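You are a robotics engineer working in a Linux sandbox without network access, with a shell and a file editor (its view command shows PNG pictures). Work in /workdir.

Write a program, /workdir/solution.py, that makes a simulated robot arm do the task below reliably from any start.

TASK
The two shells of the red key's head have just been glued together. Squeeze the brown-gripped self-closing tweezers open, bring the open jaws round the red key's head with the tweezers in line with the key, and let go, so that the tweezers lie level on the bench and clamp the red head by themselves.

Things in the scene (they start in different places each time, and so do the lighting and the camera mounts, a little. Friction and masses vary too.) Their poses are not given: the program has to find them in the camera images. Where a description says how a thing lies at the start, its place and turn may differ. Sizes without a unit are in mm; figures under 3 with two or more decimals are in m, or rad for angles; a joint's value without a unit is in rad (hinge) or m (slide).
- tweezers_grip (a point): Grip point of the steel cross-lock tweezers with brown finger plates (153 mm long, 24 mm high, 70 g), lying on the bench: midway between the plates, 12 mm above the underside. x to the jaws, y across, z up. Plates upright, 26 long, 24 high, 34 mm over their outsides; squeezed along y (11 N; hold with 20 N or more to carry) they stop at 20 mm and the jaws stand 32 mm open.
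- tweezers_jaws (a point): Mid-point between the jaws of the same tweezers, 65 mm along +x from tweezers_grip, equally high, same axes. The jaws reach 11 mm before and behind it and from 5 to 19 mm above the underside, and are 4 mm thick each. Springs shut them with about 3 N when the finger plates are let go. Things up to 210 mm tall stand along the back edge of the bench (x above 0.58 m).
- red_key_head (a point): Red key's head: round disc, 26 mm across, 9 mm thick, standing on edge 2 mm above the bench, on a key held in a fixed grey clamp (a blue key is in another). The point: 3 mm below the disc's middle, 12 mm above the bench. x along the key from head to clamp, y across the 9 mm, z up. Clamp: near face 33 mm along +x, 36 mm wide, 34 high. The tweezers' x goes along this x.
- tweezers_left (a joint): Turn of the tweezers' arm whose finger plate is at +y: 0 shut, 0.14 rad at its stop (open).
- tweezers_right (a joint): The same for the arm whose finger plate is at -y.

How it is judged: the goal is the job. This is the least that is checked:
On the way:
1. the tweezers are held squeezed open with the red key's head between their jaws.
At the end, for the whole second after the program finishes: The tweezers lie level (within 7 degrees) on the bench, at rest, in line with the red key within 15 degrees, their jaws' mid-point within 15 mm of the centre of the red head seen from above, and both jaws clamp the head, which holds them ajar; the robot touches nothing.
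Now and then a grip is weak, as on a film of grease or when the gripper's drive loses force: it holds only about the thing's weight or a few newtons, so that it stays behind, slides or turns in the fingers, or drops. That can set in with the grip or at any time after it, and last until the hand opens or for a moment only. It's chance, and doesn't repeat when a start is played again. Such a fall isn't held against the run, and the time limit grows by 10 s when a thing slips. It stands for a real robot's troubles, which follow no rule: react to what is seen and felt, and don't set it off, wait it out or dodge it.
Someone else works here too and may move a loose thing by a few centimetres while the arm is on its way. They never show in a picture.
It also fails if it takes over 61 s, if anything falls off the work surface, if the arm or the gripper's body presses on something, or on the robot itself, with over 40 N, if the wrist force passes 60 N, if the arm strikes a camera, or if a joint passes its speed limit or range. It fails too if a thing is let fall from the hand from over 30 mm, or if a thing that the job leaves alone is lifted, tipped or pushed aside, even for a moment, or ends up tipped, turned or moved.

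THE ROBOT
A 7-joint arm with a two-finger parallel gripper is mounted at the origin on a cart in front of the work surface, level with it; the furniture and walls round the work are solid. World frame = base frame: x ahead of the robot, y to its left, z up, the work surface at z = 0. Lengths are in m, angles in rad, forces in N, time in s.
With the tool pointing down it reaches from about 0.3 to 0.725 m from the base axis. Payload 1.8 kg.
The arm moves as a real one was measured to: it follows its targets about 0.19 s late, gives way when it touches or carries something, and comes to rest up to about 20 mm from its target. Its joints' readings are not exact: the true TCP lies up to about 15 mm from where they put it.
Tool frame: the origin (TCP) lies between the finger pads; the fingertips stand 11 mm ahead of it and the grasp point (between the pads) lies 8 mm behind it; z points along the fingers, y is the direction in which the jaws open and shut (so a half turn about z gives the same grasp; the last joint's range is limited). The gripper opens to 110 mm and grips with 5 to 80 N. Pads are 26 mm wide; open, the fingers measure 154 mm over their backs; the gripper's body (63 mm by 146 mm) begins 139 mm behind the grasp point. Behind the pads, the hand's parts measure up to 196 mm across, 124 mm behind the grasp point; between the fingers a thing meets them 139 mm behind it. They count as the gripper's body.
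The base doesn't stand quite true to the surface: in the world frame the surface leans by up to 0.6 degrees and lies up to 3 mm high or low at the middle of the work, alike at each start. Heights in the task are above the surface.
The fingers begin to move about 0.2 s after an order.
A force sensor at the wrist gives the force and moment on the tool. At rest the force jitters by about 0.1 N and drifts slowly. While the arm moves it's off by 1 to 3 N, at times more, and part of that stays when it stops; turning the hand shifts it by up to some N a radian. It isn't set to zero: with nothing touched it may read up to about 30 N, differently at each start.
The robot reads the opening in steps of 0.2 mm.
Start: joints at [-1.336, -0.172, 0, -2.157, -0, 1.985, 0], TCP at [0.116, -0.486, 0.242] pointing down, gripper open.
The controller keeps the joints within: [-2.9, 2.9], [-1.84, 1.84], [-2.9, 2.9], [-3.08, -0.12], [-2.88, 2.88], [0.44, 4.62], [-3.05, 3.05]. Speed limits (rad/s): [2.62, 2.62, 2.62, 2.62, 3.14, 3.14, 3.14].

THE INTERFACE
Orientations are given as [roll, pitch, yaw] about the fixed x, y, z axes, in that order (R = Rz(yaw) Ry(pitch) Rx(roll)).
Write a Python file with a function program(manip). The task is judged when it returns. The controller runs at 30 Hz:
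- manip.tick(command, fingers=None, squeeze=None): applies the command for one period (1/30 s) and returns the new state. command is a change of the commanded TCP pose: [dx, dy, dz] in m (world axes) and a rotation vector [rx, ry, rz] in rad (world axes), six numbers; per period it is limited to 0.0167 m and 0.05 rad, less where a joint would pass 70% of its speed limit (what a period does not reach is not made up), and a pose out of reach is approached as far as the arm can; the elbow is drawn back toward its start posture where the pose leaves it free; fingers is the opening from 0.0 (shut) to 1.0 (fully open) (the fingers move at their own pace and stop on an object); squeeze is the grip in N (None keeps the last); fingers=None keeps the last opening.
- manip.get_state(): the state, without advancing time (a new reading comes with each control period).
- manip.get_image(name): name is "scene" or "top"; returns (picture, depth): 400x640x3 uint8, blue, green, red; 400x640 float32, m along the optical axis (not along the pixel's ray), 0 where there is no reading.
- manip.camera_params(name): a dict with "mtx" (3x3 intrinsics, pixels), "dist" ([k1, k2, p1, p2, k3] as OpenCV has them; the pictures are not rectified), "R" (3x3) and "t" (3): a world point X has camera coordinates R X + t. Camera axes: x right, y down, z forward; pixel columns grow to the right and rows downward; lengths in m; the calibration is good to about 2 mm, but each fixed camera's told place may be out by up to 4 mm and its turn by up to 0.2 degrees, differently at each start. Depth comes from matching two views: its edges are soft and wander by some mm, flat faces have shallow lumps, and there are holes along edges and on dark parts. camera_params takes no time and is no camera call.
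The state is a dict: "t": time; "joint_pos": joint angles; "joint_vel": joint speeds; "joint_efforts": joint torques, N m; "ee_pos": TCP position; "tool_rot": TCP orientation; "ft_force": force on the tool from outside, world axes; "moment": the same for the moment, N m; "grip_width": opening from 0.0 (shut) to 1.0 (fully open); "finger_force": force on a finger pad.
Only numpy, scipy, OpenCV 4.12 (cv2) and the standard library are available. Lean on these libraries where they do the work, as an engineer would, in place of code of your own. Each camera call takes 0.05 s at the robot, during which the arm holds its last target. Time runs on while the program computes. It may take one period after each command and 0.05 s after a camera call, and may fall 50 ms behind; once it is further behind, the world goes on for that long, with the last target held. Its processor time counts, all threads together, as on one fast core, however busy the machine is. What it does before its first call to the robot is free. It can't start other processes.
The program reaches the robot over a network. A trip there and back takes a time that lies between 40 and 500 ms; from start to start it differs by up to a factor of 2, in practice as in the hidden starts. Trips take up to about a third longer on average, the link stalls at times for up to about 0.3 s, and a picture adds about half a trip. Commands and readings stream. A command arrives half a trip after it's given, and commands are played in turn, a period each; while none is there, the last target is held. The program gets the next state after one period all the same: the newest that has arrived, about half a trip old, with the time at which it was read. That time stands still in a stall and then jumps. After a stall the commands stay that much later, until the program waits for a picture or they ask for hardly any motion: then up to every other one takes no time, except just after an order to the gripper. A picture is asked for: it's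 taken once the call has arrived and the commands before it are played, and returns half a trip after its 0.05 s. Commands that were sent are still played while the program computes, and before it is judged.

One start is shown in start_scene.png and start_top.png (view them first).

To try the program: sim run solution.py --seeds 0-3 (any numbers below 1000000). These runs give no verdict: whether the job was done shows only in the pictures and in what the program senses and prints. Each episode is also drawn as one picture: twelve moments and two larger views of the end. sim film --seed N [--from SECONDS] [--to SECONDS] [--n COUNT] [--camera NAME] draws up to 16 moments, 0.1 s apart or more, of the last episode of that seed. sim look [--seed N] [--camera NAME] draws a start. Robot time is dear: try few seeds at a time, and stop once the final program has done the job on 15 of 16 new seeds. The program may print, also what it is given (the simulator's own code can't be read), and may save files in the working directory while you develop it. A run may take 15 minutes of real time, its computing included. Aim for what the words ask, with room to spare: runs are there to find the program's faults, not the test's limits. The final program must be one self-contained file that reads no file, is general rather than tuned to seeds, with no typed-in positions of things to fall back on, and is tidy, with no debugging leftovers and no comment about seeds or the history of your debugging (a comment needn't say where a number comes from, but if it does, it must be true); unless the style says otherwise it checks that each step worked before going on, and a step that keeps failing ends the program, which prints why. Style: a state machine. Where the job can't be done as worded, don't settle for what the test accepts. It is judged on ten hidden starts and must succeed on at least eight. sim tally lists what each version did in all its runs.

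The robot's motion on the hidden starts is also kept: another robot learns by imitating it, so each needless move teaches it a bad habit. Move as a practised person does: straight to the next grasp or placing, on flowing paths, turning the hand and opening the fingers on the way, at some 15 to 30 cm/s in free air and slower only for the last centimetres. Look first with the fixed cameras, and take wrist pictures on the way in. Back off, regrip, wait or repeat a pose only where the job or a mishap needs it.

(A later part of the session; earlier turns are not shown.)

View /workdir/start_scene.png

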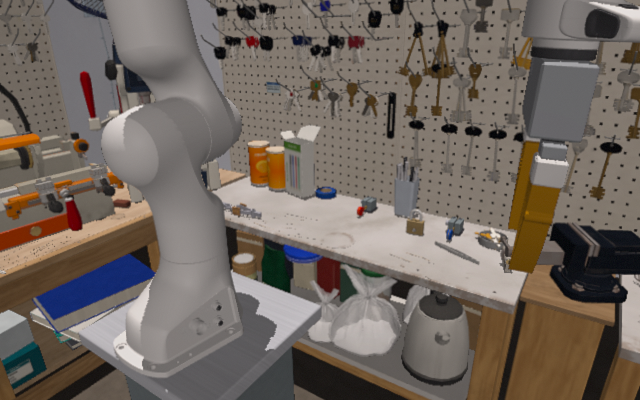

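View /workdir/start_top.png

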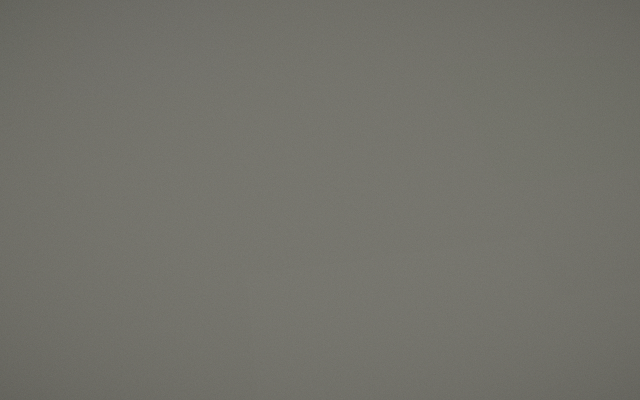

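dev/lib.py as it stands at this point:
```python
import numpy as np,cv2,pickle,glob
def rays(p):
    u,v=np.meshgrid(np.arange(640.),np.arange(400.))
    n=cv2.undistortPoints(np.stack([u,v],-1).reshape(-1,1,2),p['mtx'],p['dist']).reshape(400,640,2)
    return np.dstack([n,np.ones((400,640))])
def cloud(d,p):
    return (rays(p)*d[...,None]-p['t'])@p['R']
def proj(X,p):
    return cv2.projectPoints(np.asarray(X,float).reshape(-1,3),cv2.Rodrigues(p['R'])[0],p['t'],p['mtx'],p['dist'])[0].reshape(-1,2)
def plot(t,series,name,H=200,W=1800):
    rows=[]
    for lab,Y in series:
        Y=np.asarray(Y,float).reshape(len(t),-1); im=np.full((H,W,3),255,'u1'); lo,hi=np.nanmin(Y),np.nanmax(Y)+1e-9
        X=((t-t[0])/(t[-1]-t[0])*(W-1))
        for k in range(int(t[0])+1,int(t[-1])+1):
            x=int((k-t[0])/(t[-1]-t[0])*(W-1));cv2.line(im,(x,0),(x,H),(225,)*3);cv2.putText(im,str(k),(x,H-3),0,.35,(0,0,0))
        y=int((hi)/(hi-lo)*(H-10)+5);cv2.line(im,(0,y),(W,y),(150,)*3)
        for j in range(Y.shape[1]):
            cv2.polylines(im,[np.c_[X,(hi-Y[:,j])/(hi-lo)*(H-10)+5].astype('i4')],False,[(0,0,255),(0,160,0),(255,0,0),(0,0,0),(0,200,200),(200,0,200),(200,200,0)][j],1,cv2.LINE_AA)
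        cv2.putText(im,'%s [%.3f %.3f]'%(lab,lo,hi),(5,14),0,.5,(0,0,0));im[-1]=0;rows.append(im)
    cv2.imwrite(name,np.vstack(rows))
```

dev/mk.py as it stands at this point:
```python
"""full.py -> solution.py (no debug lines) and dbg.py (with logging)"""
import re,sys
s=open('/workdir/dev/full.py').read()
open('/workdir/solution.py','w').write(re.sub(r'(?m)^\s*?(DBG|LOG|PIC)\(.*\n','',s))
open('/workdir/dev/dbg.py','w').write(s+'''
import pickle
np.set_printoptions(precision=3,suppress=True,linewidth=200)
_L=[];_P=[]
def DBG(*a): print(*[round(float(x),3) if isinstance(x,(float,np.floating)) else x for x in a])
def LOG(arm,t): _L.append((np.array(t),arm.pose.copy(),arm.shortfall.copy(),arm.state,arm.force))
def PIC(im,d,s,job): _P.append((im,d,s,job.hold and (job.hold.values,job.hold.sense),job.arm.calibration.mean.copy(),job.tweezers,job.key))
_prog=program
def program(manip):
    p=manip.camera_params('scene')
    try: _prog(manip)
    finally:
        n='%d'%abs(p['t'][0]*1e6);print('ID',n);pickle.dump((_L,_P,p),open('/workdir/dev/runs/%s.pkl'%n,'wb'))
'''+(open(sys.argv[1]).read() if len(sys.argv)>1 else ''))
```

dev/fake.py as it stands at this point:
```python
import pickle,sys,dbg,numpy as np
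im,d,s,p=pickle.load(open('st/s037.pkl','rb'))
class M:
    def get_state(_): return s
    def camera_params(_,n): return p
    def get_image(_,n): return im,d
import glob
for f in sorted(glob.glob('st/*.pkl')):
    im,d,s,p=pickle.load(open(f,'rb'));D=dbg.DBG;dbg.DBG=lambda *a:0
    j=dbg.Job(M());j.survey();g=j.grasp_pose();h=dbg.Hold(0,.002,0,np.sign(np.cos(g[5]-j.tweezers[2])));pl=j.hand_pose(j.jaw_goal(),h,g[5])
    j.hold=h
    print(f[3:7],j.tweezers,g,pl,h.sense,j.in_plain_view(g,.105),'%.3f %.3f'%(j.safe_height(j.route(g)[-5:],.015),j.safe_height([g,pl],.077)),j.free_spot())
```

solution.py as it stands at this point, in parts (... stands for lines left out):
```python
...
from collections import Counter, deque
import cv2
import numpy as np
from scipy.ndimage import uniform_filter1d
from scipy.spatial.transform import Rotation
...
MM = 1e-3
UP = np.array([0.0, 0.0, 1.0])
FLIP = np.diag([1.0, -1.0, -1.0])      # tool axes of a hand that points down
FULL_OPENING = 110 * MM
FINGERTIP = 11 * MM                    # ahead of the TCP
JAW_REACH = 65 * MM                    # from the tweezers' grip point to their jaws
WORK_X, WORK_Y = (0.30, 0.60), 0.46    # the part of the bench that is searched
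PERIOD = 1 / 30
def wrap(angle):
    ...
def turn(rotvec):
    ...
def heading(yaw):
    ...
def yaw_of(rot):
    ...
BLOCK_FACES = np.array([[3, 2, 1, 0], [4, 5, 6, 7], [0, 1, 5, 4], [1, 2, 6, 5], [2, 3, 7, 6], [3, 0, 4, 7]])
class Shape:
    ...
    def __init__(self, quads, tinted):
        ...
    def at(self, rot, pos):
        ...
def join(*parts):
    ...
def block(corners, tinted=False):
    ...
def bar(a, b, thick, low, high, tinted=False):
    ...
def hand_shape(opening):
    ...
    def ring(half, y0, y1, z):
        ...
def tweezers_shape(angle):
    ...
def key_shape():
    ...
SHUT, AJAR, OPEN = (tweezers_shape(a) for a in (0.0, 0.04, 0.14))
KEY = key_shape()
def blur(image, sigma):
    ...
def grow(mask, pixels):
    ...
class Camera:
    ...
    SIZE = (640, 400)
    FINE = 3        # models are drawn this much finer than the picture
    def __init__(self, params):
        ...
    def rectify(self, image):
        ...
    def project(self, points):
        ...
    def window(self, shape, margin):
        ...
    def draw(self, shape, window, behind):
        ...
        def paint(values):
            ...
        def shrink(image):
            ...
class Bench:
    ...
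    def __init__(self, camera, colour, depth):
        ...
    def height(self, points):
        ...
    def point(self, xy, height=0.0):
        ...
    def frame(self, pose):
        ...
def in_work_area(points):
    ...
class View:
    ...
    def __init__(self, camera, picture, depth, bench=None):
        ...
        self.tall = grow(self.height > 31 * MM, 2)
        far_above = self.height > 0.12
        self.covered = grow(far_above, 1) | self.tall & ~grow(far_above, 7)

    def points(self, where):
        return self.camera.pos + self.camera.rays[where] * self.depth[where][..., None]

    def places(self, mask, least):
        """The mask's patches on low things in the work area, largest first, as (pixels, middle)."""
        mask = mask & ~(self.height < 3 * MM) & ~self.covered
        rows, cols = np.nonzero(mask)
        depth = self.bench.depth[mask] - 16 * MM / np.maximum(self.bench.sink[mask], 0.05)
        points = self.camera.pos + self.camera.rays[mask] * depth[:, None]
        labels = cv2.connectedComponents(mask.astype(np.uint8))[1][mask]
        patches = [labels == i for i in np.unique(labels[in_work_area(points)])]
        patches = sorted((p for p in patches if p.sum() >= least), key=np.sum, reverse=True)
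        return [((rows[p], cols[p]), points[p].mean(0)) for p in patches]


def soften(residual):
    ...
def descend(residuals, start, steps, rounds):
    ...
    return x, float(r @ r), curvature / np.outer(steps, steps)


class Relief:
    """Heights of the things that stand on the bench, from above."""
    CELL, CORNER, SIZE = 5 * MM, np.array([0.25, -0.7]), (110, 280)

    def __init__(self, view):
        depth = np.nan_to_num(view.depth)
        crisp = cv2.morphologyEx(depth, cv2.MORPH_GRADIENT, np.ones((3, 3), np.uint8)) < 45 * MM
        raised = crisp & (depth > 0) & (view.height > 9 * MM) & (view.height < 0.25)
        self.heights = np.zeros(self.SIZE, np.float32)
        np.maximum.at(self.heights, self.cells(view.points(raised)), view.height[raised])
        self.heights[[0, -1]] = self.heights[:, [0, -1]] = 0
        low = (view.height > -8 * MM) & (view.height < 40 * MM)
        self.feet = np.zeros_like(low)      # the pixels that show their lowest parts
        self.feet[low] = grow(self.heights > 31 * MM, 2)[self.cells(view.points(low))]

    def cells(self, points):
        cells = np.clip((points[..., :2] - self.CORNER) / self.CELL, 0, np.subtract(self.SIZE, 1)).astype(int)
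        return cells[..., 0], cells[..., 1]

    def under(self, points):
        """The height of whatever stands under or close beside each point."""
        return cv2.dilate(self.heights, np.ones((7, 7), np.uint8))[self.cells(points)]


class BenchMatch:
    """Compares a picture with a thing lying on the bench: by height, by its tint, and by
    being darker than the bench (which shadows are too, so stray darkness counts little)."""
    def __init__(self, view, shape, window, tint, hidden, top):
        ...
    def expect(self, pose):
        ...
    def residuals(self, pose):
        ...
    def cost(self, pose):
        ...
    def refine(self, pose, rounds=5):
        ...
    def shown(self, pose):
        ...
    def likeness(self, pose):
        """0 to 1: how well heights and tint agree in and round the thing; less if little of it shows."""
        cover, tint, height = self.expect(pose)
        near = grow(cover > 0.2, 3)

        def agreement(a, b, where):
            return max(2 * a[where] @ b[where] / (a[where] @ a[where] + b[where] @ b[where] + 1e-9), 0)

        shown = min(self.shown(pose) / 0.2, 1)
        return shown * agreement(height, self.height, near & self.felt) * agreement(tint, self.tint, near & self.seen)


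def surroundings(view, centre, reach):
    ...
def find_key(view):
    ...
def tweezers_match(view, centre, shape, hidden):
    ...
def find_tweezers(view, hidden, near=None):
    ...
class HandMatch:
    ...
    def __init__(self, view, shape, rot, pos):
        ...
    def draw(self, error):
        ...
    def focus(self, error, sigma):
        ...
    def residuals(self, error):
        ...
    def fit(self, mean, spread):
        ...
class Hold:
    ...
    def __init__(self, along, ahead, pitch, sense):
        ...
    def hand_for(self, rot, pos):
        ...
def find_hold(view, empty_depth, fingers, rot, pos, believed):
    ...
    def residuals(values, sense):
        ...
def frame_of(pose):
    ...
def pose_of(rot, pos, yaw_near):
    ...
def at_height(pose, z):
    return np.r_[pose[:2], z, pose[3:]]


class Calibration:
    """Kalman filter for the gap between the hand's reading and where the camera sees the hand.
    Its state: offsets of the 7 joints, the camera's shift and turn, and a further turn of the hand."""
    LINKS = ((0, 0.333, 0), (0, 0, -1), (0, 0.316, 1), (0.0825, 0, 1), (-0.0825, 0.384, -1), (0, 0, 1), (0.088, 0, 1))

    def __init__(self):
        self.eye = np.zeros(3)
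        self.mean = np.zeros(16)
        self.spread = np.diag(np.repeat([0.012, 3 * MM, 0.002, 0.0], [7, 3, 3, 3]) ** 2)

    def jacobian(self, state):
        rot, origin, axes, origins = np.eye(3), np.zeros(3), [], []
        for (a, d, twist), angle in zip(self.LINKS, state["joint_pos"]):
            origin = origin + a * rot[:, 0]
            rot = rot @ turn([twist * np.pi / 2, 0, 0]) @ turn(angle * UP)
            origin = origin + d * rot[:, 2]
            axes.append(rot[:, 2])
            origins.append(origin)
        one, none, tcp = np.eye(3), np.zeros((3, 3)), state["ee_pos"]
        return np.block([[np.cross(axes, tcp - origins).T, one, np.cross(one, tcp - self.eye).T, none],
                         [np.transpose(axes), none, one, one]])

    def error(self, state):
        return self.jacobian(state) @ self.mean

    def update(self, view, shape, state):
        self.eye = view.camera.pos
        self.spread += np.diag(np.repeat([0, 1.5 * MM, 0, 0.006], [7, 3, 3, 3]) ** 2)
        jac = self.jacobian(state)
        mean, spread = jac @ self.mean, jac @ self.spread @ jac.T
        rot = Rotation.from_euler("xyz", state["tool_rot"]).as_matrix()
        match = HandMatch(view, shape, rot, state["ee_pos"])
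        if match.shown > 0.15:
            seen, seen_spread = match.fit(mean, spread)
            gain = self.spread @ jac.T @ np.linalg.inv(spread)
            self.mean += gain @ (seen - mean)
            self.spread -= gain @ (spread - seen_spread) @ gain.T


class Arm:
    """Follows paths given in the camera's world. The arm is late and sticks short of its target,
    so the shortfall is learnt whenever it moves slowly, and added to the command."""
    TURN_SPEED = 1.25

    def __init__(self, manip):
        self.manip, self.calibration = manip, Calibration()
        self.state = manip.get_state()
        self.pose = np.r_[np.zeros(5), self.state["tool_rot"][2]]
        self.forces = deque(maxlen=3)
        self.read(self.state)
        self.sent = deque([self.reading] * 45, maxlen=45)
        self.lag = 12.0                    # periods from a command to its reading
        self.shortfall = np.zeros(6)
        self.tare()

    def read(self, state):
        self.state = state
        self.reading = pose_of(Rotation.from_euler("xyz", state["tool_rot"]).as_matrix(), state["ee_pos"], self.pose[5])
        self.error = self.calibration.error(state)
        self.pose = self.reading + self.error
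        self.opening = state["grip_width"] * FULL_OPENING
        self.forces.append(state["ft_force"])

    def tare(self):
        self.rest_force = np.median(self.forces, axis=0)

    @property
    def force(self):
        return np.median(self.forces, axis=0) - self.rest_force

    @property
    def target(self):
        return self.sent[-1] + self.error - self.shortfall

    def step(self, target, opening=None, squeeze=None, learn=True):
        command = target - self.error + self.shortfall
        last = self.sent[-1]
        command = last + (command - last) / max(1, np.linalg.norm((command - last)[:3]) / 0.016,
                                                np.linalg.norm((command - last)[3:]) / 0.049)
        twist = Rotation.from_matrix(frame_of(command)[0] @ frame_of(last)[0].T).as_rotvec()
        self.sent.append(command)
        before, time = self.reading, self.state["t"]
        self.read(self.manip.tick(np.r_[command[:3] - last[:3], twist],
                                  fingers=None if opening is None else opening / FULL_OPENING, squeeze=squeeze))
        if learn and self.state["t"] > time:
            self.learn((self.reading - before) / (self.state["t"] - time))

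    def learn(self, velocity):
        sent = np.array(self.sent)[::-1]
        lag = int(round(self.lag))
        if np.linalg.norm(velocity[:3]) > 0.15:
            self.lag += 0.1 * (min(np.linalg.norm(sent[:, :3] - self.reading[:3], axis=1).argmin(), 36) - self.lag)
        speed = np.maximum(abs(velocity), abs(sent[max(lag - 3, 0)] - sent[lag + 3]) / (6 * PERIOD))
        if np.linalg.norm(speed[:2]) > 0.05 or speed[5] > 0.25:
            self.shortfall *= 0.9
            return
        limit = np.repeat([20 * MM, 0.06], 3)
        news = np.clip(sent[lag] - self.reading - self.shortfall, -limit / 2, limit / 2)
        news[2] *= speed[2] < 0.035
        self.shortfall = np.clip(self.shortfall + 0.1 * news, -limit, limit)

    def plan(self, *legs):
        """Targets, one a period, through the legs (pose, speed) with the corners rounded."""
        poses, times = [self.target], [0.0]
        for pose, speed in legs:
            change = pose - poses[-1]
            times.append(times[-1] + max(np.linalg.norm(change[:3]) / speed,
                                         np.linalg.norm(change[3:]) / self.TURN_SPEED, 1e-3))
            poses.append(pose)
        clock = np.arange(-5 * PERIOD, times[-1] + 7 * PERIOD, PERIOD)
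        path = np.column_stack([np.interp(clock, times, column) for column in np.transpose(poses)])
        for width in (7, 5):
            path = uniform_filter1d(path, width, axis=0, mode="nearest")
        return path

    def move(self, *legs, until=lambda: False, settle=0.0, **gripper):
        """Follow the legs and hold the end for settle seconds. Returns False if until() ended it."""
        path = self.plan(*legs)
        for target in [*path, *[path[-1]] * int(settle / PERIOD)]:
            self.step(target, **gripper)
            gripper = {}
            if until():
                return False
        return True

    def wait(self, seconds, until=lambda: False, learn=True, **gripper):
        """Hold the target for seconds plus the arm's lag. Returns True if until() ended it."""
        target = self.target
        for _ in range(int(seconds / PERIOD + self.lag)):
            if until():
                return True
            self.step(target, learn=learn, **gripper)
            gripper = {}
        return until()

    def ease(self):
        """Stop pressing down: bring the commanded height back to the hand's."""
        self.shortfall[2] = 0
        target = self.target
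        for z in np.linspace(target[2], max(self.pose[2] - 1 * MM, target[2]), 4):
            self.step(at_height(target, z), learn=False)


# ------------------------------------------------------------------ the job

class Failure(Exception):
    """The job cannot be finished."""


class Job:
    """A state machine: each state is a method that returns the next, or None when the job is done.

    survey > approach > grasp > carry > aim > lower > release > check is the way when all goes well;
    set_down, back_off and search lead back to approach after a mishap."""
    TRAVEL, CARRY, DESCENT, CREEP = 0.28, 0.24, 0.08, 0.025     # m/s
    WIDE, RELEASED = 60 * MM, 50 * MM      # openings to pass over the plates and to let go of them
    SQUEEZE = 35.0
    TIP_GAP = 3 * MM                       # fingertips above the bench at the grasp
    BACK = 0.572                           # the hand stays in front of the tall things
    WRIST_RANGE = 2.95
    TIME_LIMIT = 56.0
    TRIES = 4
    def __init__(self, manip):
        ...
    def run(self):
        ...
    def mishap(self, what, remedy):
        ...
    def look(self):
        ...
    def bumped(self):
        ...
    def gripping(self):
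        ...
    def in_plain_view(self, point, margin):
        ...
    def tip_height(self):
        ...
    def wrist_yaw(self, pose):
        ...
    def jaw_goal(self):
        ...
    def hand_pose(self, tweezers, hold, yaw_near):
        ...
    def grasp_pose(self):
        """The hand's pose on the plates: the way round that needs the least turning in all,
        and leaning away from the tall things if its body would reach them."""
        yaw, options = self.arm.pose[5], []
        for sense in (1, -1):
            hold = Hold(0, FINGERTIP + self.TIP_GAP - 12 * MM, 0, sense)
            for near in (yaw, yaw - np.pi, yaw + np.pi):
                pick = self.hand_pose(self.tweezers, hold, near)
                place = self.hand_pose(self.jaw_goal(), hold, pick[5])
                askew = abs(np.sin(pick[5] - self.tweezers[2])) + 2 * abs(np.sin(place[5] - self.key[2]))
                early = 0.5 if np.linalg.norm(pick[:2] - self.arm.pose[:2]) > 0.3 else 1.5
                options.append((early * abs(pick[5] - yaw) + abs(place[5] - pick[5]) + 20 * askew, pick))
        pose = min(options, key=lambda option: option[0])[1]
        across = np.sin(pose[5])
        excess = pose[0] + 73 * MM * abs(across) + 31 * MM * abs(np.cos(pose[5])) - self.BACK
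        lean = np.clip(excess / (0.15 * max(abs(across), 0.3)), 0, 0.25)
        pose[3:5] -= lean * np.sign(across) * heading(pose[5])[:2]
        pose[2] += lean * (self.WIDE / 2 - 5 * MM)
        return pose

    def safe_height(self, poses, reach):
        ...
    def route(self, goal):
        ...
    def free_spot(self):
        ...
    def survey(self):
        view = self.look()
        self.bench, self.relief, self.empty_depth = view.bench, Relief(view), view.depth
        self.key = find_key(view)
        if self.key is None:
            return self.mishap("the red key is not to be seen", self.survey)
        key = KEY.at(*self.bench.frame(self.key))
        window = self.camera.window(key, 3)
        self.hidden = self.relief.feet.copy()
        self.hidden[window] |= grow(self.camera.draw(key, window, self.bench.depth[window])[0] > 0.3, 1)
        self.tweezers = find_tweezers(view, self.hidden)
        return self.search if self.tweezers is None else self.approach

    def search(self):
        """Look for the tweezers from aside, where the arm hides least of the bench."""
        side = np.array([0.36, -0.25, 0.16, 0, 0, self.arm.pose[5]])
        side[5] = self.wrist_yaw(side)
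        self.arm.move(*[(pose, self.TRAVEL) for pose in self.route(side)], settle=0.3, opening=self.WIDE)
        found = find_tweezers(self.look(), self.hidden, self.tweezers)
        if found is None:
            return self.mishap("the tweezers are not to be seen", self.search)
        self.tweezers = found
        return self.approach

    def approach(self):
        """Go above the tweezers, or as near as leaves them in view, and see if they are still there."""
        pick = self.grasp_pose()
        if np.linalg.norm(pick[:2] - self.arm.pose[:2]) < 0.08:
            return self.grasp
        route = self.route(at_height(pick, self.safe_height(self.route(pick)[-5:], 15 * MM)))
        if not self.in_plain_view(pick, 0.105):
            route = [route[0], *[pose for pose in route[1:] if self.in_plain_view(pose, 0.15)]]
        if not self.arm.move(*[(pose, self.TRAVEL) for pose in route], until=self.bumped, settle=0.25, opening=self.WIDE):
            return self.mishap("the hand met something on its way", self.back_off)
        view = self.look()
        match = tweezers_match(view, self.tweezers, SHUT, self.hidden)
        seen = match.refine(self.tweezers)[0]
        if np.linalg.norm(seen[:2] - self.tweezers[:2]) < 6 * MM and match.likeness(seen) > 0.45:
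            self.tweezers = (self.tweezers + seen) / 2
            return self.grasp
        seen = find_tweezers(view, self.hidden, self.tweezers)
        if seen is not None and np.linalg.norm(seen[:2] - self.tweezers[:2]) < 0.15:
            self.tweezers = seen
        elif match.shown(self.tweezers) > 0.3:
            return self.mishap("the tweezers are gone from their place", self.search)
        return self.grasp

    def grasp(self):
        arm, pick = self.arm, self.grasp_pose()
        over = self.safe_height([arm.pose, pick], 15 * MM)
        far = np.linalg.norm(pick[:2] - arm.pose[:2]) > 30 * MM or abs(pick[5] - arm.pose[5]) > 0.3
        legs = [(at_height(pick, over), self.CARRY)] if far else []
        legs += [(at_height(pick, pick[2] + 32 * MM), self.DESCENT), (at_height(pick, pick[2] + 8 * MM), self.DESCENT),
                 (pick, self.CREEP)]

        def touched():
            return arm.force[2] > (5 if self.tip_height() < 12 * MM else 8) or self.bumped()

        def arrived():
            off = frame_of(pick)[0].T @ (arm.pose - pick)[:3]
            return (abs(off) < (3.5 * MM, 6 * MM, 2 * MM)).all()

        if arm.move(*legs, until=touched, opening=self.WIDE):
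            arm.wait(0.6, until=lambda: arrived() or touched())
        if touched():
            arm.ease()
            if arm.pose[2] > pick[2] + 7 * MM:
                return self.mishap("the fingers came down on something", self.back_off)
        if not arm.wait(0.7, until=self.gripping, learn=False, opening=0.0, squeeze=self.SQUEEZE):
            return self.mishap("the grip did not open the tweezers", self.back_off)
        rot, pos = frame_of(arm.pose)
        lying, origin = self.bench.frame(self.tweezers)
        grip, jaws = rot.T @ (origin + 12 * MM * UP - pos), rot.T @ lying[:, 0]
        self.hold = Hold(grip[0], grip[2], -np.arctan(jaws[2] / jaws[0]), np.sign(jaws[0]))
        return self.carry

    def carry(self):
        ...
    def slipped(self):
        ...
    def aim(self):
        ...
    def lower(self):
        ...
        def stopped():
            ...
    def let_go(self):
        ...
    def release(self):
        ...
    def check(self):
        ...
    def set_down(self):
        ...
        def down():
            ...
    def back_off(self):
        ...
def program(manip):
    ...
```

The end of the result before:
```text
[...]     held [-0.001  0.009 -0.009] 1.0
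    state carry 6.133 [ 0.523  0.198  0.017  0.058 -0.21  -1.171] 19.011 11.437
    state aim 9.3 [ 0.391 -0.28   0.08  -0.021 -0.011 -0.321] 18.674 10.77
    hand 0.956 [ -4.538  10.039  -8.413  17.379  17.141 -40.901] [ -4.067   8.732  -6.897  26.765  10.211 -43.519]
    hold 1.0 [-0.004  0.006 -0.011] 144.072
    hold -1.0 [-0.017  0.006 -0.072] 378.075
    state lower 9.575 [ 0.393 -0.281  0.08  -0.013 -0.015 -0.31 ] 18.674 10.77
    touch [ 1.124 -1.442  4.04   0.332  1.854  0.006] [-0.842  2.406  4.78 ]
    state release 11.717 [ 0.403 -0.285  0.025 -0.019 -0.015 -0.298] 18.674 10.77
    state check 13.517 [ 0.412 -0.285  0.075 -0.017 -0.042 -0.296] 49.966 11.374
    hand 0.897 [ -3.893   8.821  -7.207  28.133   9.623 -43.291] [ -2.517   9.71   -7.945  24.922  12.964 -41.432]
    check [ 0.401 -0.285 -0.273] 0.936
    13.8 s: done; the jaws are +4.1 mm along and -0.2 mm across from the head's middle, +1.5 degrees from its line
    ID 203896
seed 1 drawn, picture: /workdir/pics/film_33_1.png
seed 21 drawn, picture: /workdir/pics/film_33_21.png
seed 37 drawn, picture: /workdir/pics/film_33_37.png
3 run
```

```bash
cd /workdir/dev; cat > show.py <<'E'
import sys
from lib import *
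T=[]
for n in sys.argv[2:]:
    L,P,p=pickle.load(open('runs/s%s.pkl'%n,'rb'));row=[]
    for im,d,s,h,m,tw,key in P[1:]:
        c=s['ee_pos'].copy();c[2]=.035
        if not h and tw is not None:c[:2]=tw[:2]
        u,v=proj(c,p)[0];k=5;o=cv2.warpAffine(im,np.array([[k,0,200-k*u],[0,k,190-k*v]]),(400,330),flags=cv2.INTER_CUBIC);cv2.putText(o,'%s %.1f'%(n,s['t']),(3,15),0,.6,(255,0,0),2);row.append(o)
    T+=row
N=int(sys.argv[1]);T+=[T[0]*0]*(-len(T)%N);cv2.imwrite('a.png',np.vstack([np.hstack(T[i:i+N]) for i in range(0,len(T),N)]))
E
cat > pl.py <<'E'
import sys
from lib import *
L,P,p=pickle.load(open('runs/s%s.pkl'%sys.argv[1],'rb'));g=lambda i:np.array([l[i] for l in L]);t=np.maximum.accumulate([l[3]['t'] for l in L]);k=lambda n:np.array([l[3][n] for l in L])
plot(t,[('z',np.clip(np.c_[g(0)[:,2],g(1)[:,2]],0,.1)),('err',np.clip(g(1)-g(0),-.02,.02)[:,:3]),('short',g(2)[:,:3]),('shortrot',g(2)[:,3:]),('F',g(4)),('w',np.c_[k('grip_width')*110,k('finger_force')]),('q',k('joint_pos')[:,[0,2,6]]),('speed',np.r_[0,np.linalg.norm(np.diff(k('ee_pos'),axis=0),axis=1)/np.maximum(np.diff(t),.02)])],'b.png',H=170)
E
python3 show.py 3 1 21 37; python3 pl.py 21
```

View /workdir/dev/a.png

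View /workdir/dev/b.png

View /workdir/pics/film_33_37.png

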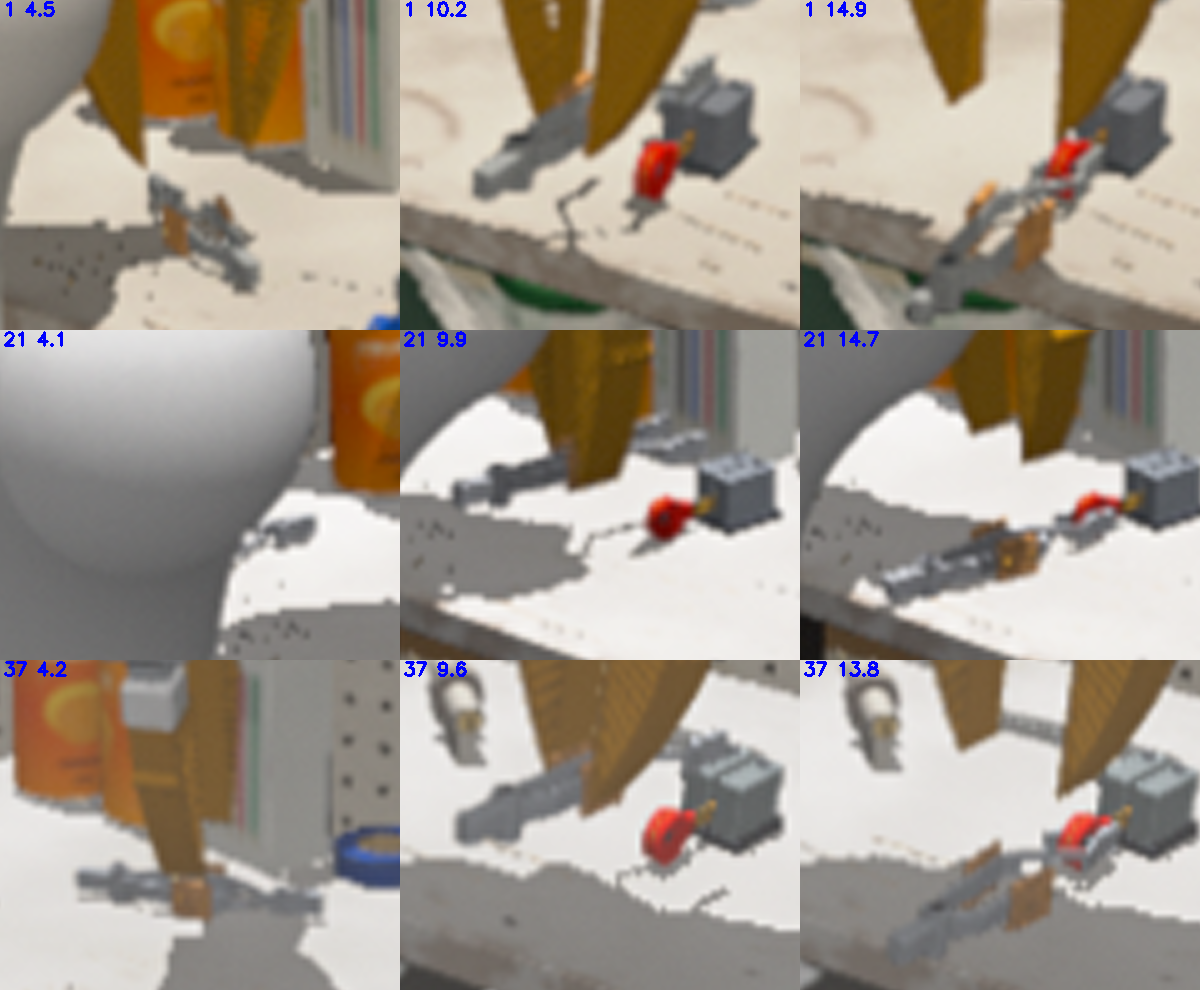

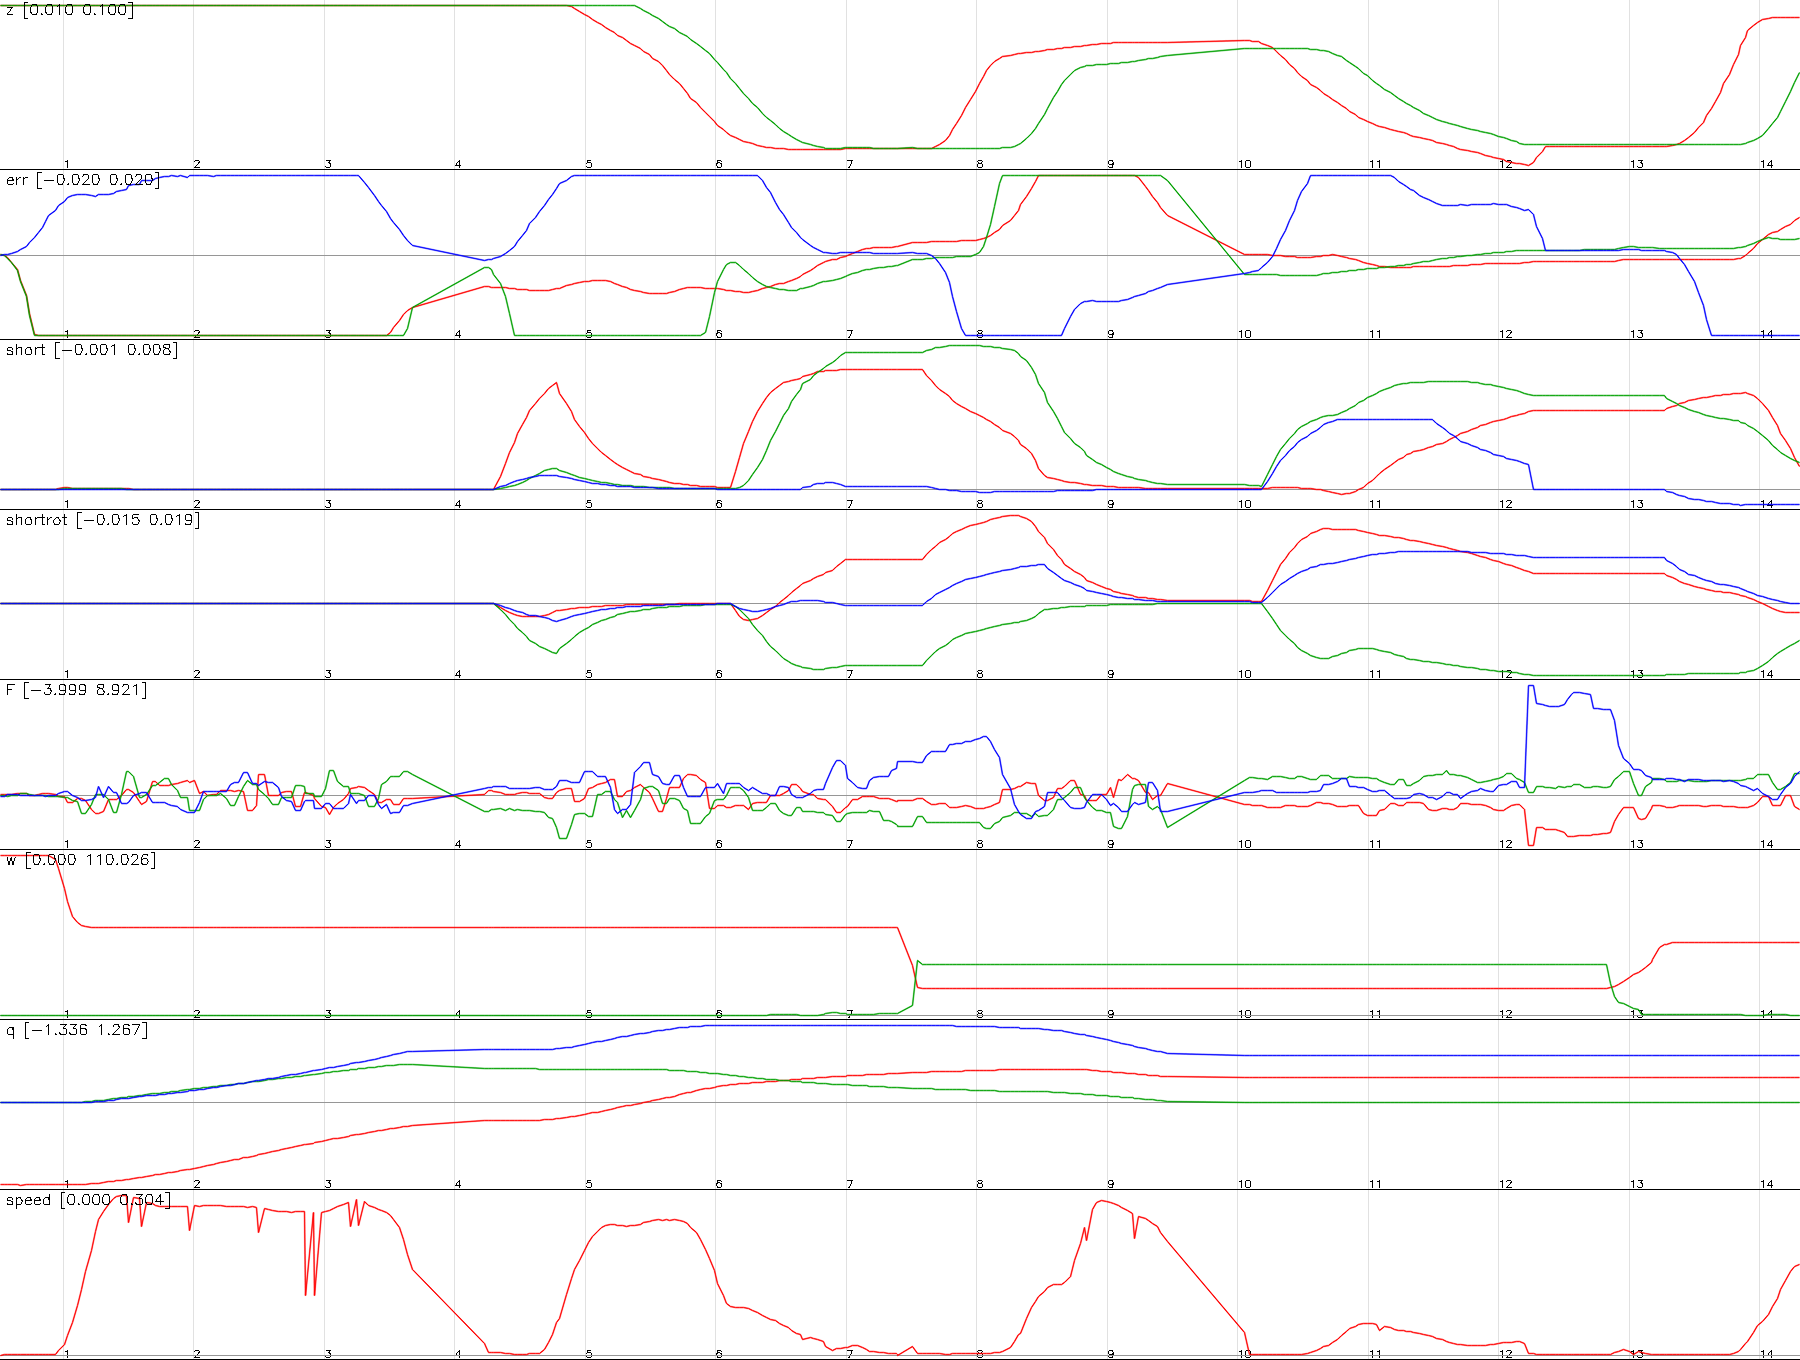

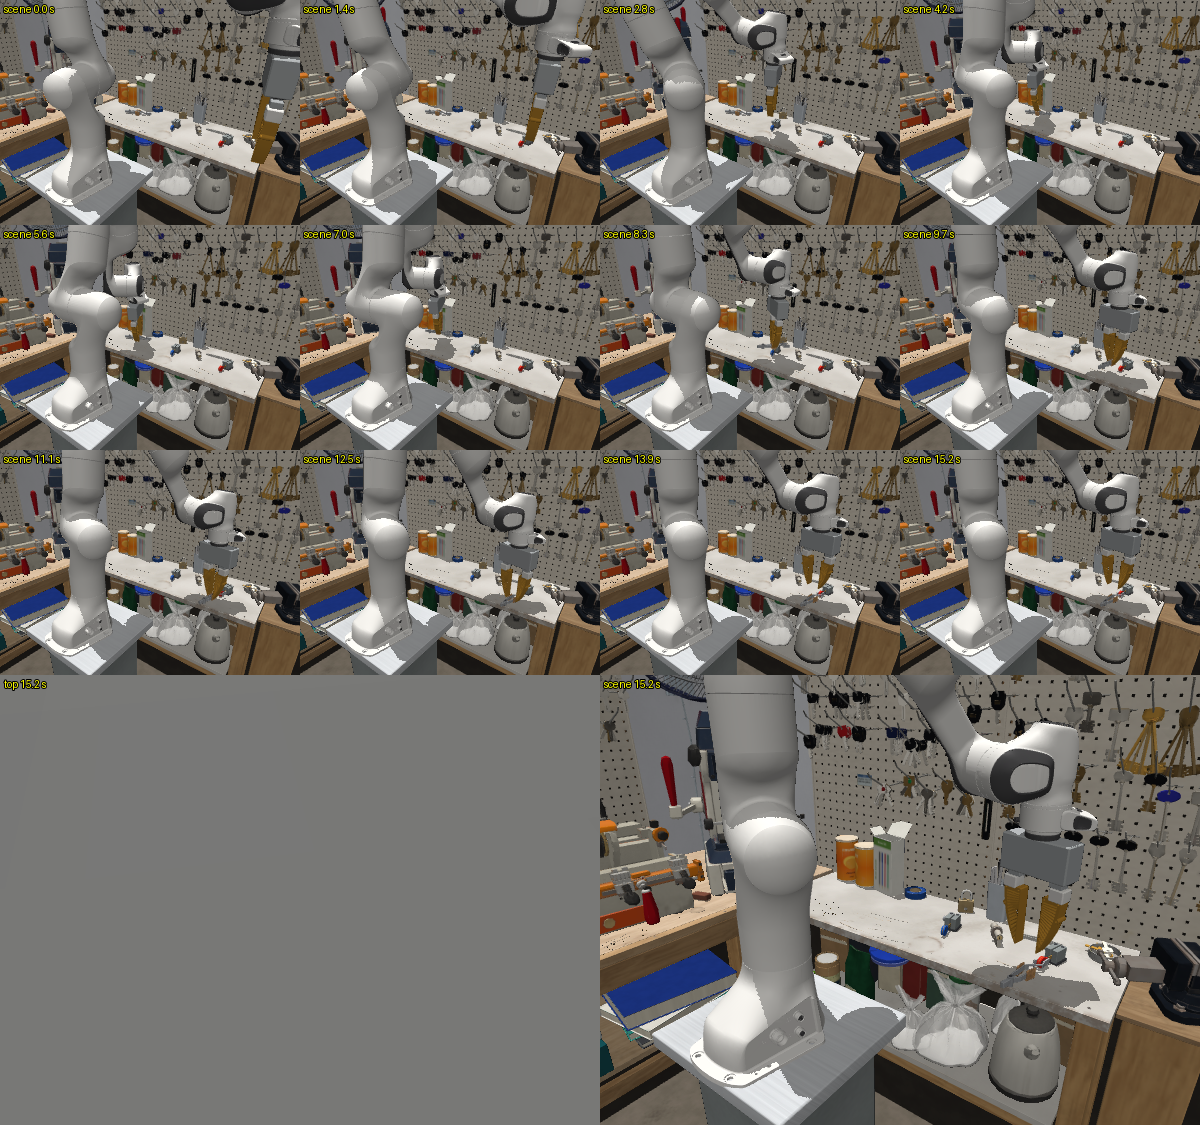

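```bash
cd /workdir/dev; python3 - <<'E'
import pickle,numpy as np
np.set_printoptions(precision=1,suppress=True)
L,P,p=pickle.load(open('runs/s37.pkl','rb'))
for l in L:
    if 5.1<l[3]['t']<6.4: print('%.2f'%l[3]['t'],l[1][:3]*1e3,l[4],(l[3]['moment']-L[105][3]['moment'])*10,round(l[3]['finger_force'],1))
s=open('full.py').read()
def rep(a,b):
    global s
    assert s.count(a)==1,a
    s=s.replace(a,b)
rep('''    def __init__(self, view):
        depth = np.nan_to_num(view.depth)''','''    def __init__(self, view, ignored=False):
        depth = np.nan_to_num(view.depth)''')
rep("raised = crisp & (depth > 0)","raised = crisp & np.logical_not(ignored) & (depth > 0)")
rep('''    def under(self, points):
        """The height of whatever stands under or close beside each point."""
        return cv2.dilate(self.heights, np.ones((7, 7), np.uint8))[self.cells(points)]''','''    def under(self, points, cells=3):
        """The height of whatever stands under each point or within some cells of it."""
        return cv2.dilate(self.heights, np.ones((2 * cells + 1,) * 2, np.uint8))[self.cells(points)]''')
rep('''    def places(self, mask, least):''','''    def outline(self, shape, pose, margin):
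        """The mask of a thing that lies on the bench, grown by margin pixels."""
        shape = shape.at(*self.bench.frame(pose))
        window, mask = self.camera.window(shape, margin + 1), np.zeros(self.depth.shape, bool)
        mask[window] = grow(self.camera.draw(shape, window, self.bench.depth[window])[0] > 0.3, margin)
        return mask

    def places(self, mask, least):''')
i=s.index("        key = KEY.at(*self.bench.frame(self.key))");j=s.index("    def search(self)")
s=s[:i]+'''        self.hidden = self.relief.feet | view.outline(KEY, self.key, 1)
        self.tweezers = find_tweezers(view, self.hidden)
        DBG('found',self.key,self.tweezers,self.bench.edge)
        if self.tweezers is None:
            return self.mishap("the tweezers are not to be seen", self.search)
        self.relief = Relief(view, view.outline(SHUT, self.tweezers, 3))
        return self.approach

'''+s[j:]
rep('''            return max(2 * a[where] @ b[where] / (a[where] @ a[where] + b[where] @ b[where] + 1e-9), 0)''',
'''            a, b = a[where], b[where]
            return max((2 * a @ b + 0.5) / (a @ a + b @ b + 0.5), 0)''')
rep("agreement(height, self.height, near & self.felt) * agreement(tint, self.tint, near & self.seen)","agreement(height / 0.01, self.height / 0.01, near & self.felt) \\\n            * agreement(tint, self.tint, near & self.seen)")
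rep('''            self.tweezers = (self.tweezers + seen) / 2
''','''            self.tweezers = self.tweezers + (seen - self.tweezers) * match.shown(seen) / 2
''')
rep("side = np.array([0.36, -0.25, 0.16, 0, 0, self.arm.pose[5]])","side = np.array([0.26, -0.38, 0.2, 0, 0, self.arm.pose[5]])")
rep("settle=0.3, opening=self.WIDE)","settle=0.8)")
rep('''    WIDE, RELEASED = 60 * MM, 50 * MM      # openings to pass over the plates and to let go of them
''','''    RELEASED = 50 * MM                     # the opening that lets go of the plates
''')
rep("TIP_GAP = 3 * MM ","TIP_GAP = 4 * MM ")
rep('''        """The hand's pose on the plates: the way round that needs the least turning in all,
        and leaning away from the tall things if its body would reach them."""''','''        """The hand's pose on the plates and its opening: the way round that needs the least turning
        in all, leaning away from the tall things if its body would reach them."""''')
rep('''        pose[2] += lean * (self.WIDE / 2 - 5 * MM)
        return pose
''','''        for opening in np.array([68, 62, 56, 50]) * MM:
            if lean * opening < 13 * MM and self.fingers_fit(opening):
                break
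        pose[2] += lean * (opening / 2 + 15 * MM)
        return pose, opening

    def fingers_fit(self, opening):
        """Whether the bench is free for the fingers on both sides of the plates."""
        feet = [(x * MM, side * (opening / 2 + y * MM)) for x in (-13, 0, 13) for y in (2, 12, 22) for side in (1, -1)]
        return not self.relief.under(feet @ turn(self.tweezers[2] * UP)[:2, :2].T + self.tweezers[:2], 1).any()
''')
rep("        pick = self.grasp_pose()\n","        pick, opening = self.grasp_pose()\n")
rep("settle=0.25, opening=self.WIDE)","settle=0.25, opening=opening)")
rep("arm, pick = self.arm, self.grasp_pose()","arm, (pick, opening) = self.arm, self.grasp_pose()")
rep("until=touched, opening=self.WIDE)","until=touched, opening=opening)")
rep("elif match.shown(self.tweezers) > 0.3:","elif match.shown(self.tweezers) > 0.2:")
open('full.py','w').write(s)
E
python3 mk.py; sed -i 's/g=j.grasp_pose()/g,o=j.grasp_pose()/; s/,j.free_spot())/,o)/' fake.py; python3 fake.py | awk '{print $1,$2,$3,$4,$5,$(NF-2),$(NF-1),$NF}'; sim tally | tail -3
```

```text
5.13 [521.3 196.3  31.5] [-1.   0.2  0.3] [-2.5  0.4 -0.3] 0.0
5.16 [521.2 196.4  29.6] [-1.3  0.2  0.1] [-2.4  0.5 -0.4] 0.0
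5.20 [520.9 196.6  26.6] [-1.3  0.4  0.1] [-2.4  0.5 -0.4] 0.0
5.22 [520.7 196.7  24.9] [-1.7  0.4 -0.7] [-2.5  0.6 -0.3] 0.0
5.27 [520.4 197.   22.6] [-1.7 -0.3 -0.8] [-2.5  0.6 -0.3] 0.0
5.29 [520.3 197.1  21.3] [-2.1 -0.3 -0.9] [-2.5  0.7 -0.3] 0.0
5.33 [520.1 197.3  19.6] [-2.1 -0.3 -0.9] [-2.6  0.5 -0.3] 0.0
5.37 [520.  197.5  18.5] [-1.8 -0.9 -0.4] [-2.5  0.5 -0.3] 0.0
5.40 [520.  197.6  17.6] [-1.7 -0.9 -0.3] [-2.5  0.6 -0.3] 0.0
5.42 [520.1 197.7  17.1] [-1.8 -0.8 -0.2] [-3.9  1.3 -0.4] 1.2
5.47 [520.3 197.7  16.8] [-2.1 -0.8  1.7] [-3.1  7.5 -0.3] 2.8
5.50 [520.5 197.8  16.8] [-3.9 -1.3  5.4] [-4.7  7.8 -0.4] 2.8
5.53 [520.6 197.9  16.8] [-4.3 -1.3  5.4] [-6.1  8.3 -0.6] 2.8
5.57 [520.7 197.9  16.8] [-4.4 -1.7  5.6] [-5.7  9.5 -0.3] 3.0
5.59 [520.8 198.   16.7] [-4.8 -1.8  6. ] [-5.8 10.6 -0.6] 3.3
5.62 [520.8 198.   16.7] [-5.2 -1.8  6.7] [-6.3 11.6 -0.5] 3.7
5.67 [520.8 198.   16.7] [-5.6 -1.9  7.3] [-5.8 12.3 -0.4] 3.8
5.70 [520.8 198.   16.7] [-6.  -1.9  7.3] [-5.6 12.3 -0.5] 3.5
5.73 [520.9 198.1  16.7] [-6.  -1.7  7.2] [-5.3 12.1 -0.5] 3.4
5.77 [520.8 198.1  16.7] [-5.5 -1.4  7.1] [-4.9 12.  -0.4] 3.5
5.80 [520.8 198.1  16.7] [-5.5 -1.3  7. ] [-4.7 11.9 -0.3] 3.6
5.83 [520.8 198.1  16.7] [-5.5 -1.2  7. ] [-4.5 12.1 -0.3] 3.6
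5.87 [520.8 198.1  16.7] [-5.7 -1.2  7. ] [-4.3 12.4 -0.4] 3.5
5.89 [520.8 198.1  16.7] [-5.8 -1.2  7. ] [-4.2 12.4 -0.4] 3.5
5.93 [520.8 198.1  16.7] [-5.9 -1.1  7. ] [-3.9 12.3 -0.2] 3.5
5.96 [520.8 198.1  16.7] [-5.9 -1.1  7. ] [-3.7 12.6 -0.3] 3.6
6.00 [520.8 198.2  16.7] [-5.9 -1.1  6.9] [-4.7  7.8 -0.4] 2.5
6.03 [521.1 198.2  16.7] [-4.4 -1.1  5.1] [-2.   1.  -0.4] 0.0
6.07 [521.6 198.1  16.8] [-2.6 -0.2  0.3] [-2.8  3.7 -0.5] 0.8
6.10 [522.  197.9  16.7] [-2.2 -0.2  0.3] [-0.3 -2.4  0. ] 9.2
6.13 [523.1 198.1  17.2] [-2.5 -0.2  0.9] [-1.5  0.2 -0.1] 33.9
6.17 [523.7 198.1  17.4] [-1.8 -0.1  0.9] [-1.5  0.4 -0.2] 33.7
6.20 [523.9 197.9  17.4] [-2.  -0.3  0.7] [-1.   0.8 -0.1] 33.7
6.23 [524.  197.8  17.3] [-2.  -0.3  0.7] [-1.2  1.3 -0.1] 33.7
6.27 [524.  197.8  17.3] [-2.3 -0.5  0.8] [-2.1  1.6 -0.3] 33.8
6.30 [524.  197.9  17.2] [-2.3 -0.8  1.6] [-3.1  1.4 -0.4] 33.8
6.33 [524.1 197.9  17.2] [-2.3 -0.8  2. ] [-2.8  1.5 -0.5] 33.8
6.37 [524.2 198.   17.2] [-2.3 -0.9  2.2] [-2.8  1.6 -0.6] 33.8
6.39 [524.2 198.   17.2] [-2.3 -0.9  2.4] [-3.   1.6 -0.4] 33.8
s000 [0.433 0.378 9.003] [ 0.066 0.074 0.068
s008 [0.419 0.308 7.293] [ 0.064 0.068 0.068
s010 [0.4 0.353 4.419] [ 0.067 0.087 0.068
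s011 [0.449 0.384 9.176] [ 0.057 0.071 0.068
s020 [0.46 0.286 4.005] [ 0.083 0.085 0.068
s021 [0.456 0.401 5.871] [ 0.068 0.080 0.068
s022 [0.478 0.145 0.319] [ 0.074 0.075 0.068
s025 [0.431 0.261 0.537] [ 0.060 0.081 0.068
s028 [0.41 0.245 7.419] [ 0.063 0.074 0.068
s030 [0.449 0.172 8.653] [ 0.063 0.066 0.068
s032 [0.505 0.401 4.03 ] 0.059 0.075 0.068
s033 [0.506 0.269 5.291] [ 0.063 0.081 0.068
s035 [0.428 0.365 0.125] [ 0.061 0.078 0.068
s037 [0.523 0.198 5.106] [ 0.059 0.082 0.056
s042 [0.472 0.275 0.211] [ 0.067 0.083 0.068
s043 [0.533 0.154 5.468] [ 0.078 0.081 0.05
s044 [0.435 0.185 4.597] [ 0.085 0.086 0.068
s045 [0.459 0.296 0.325] [ 0.061 0.073 0.068
s047 [0.517 0.324 4.516] [ 0.063 0.086 0.068
s050 [0.433 0.387 0.445] [ 0.059 0.079 0.068
s052 [0.462 0.292 5.814] [ 0.065 0.075 0.068
s056 [0.42 0.287 5.555] [ 0.067 0.078 0.068
s059 [0.422 0.278 4.209] [ 0.074 0.075 0.068
s060 [0.482 0.139 0.55 ] 0.076 0.081 0.068
s065 [0.47 0.389 6.232] [ 0.059 0.074 0.068
s067 [0.444 0.247 6.117] [ 0.059 0.071 0.068
version 4, dev/probe.py: 26 runs, on seeds 0,8,10-11,20-22,25,28,30,32-33,35,37,42-45,47,50,52,56,59-60,65,67; peak wrist force 0 N, highest fall 0 mm, largest shift of a thing to be left alone 0 mm
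version 5, dev/dbg.py: 3 runs, on seeds 1,21,37; peak wrist force 11 N, highest fall 0 mm, largest shift of a thing to be left alone 0 mm
The program as it stands hasn't run.
```

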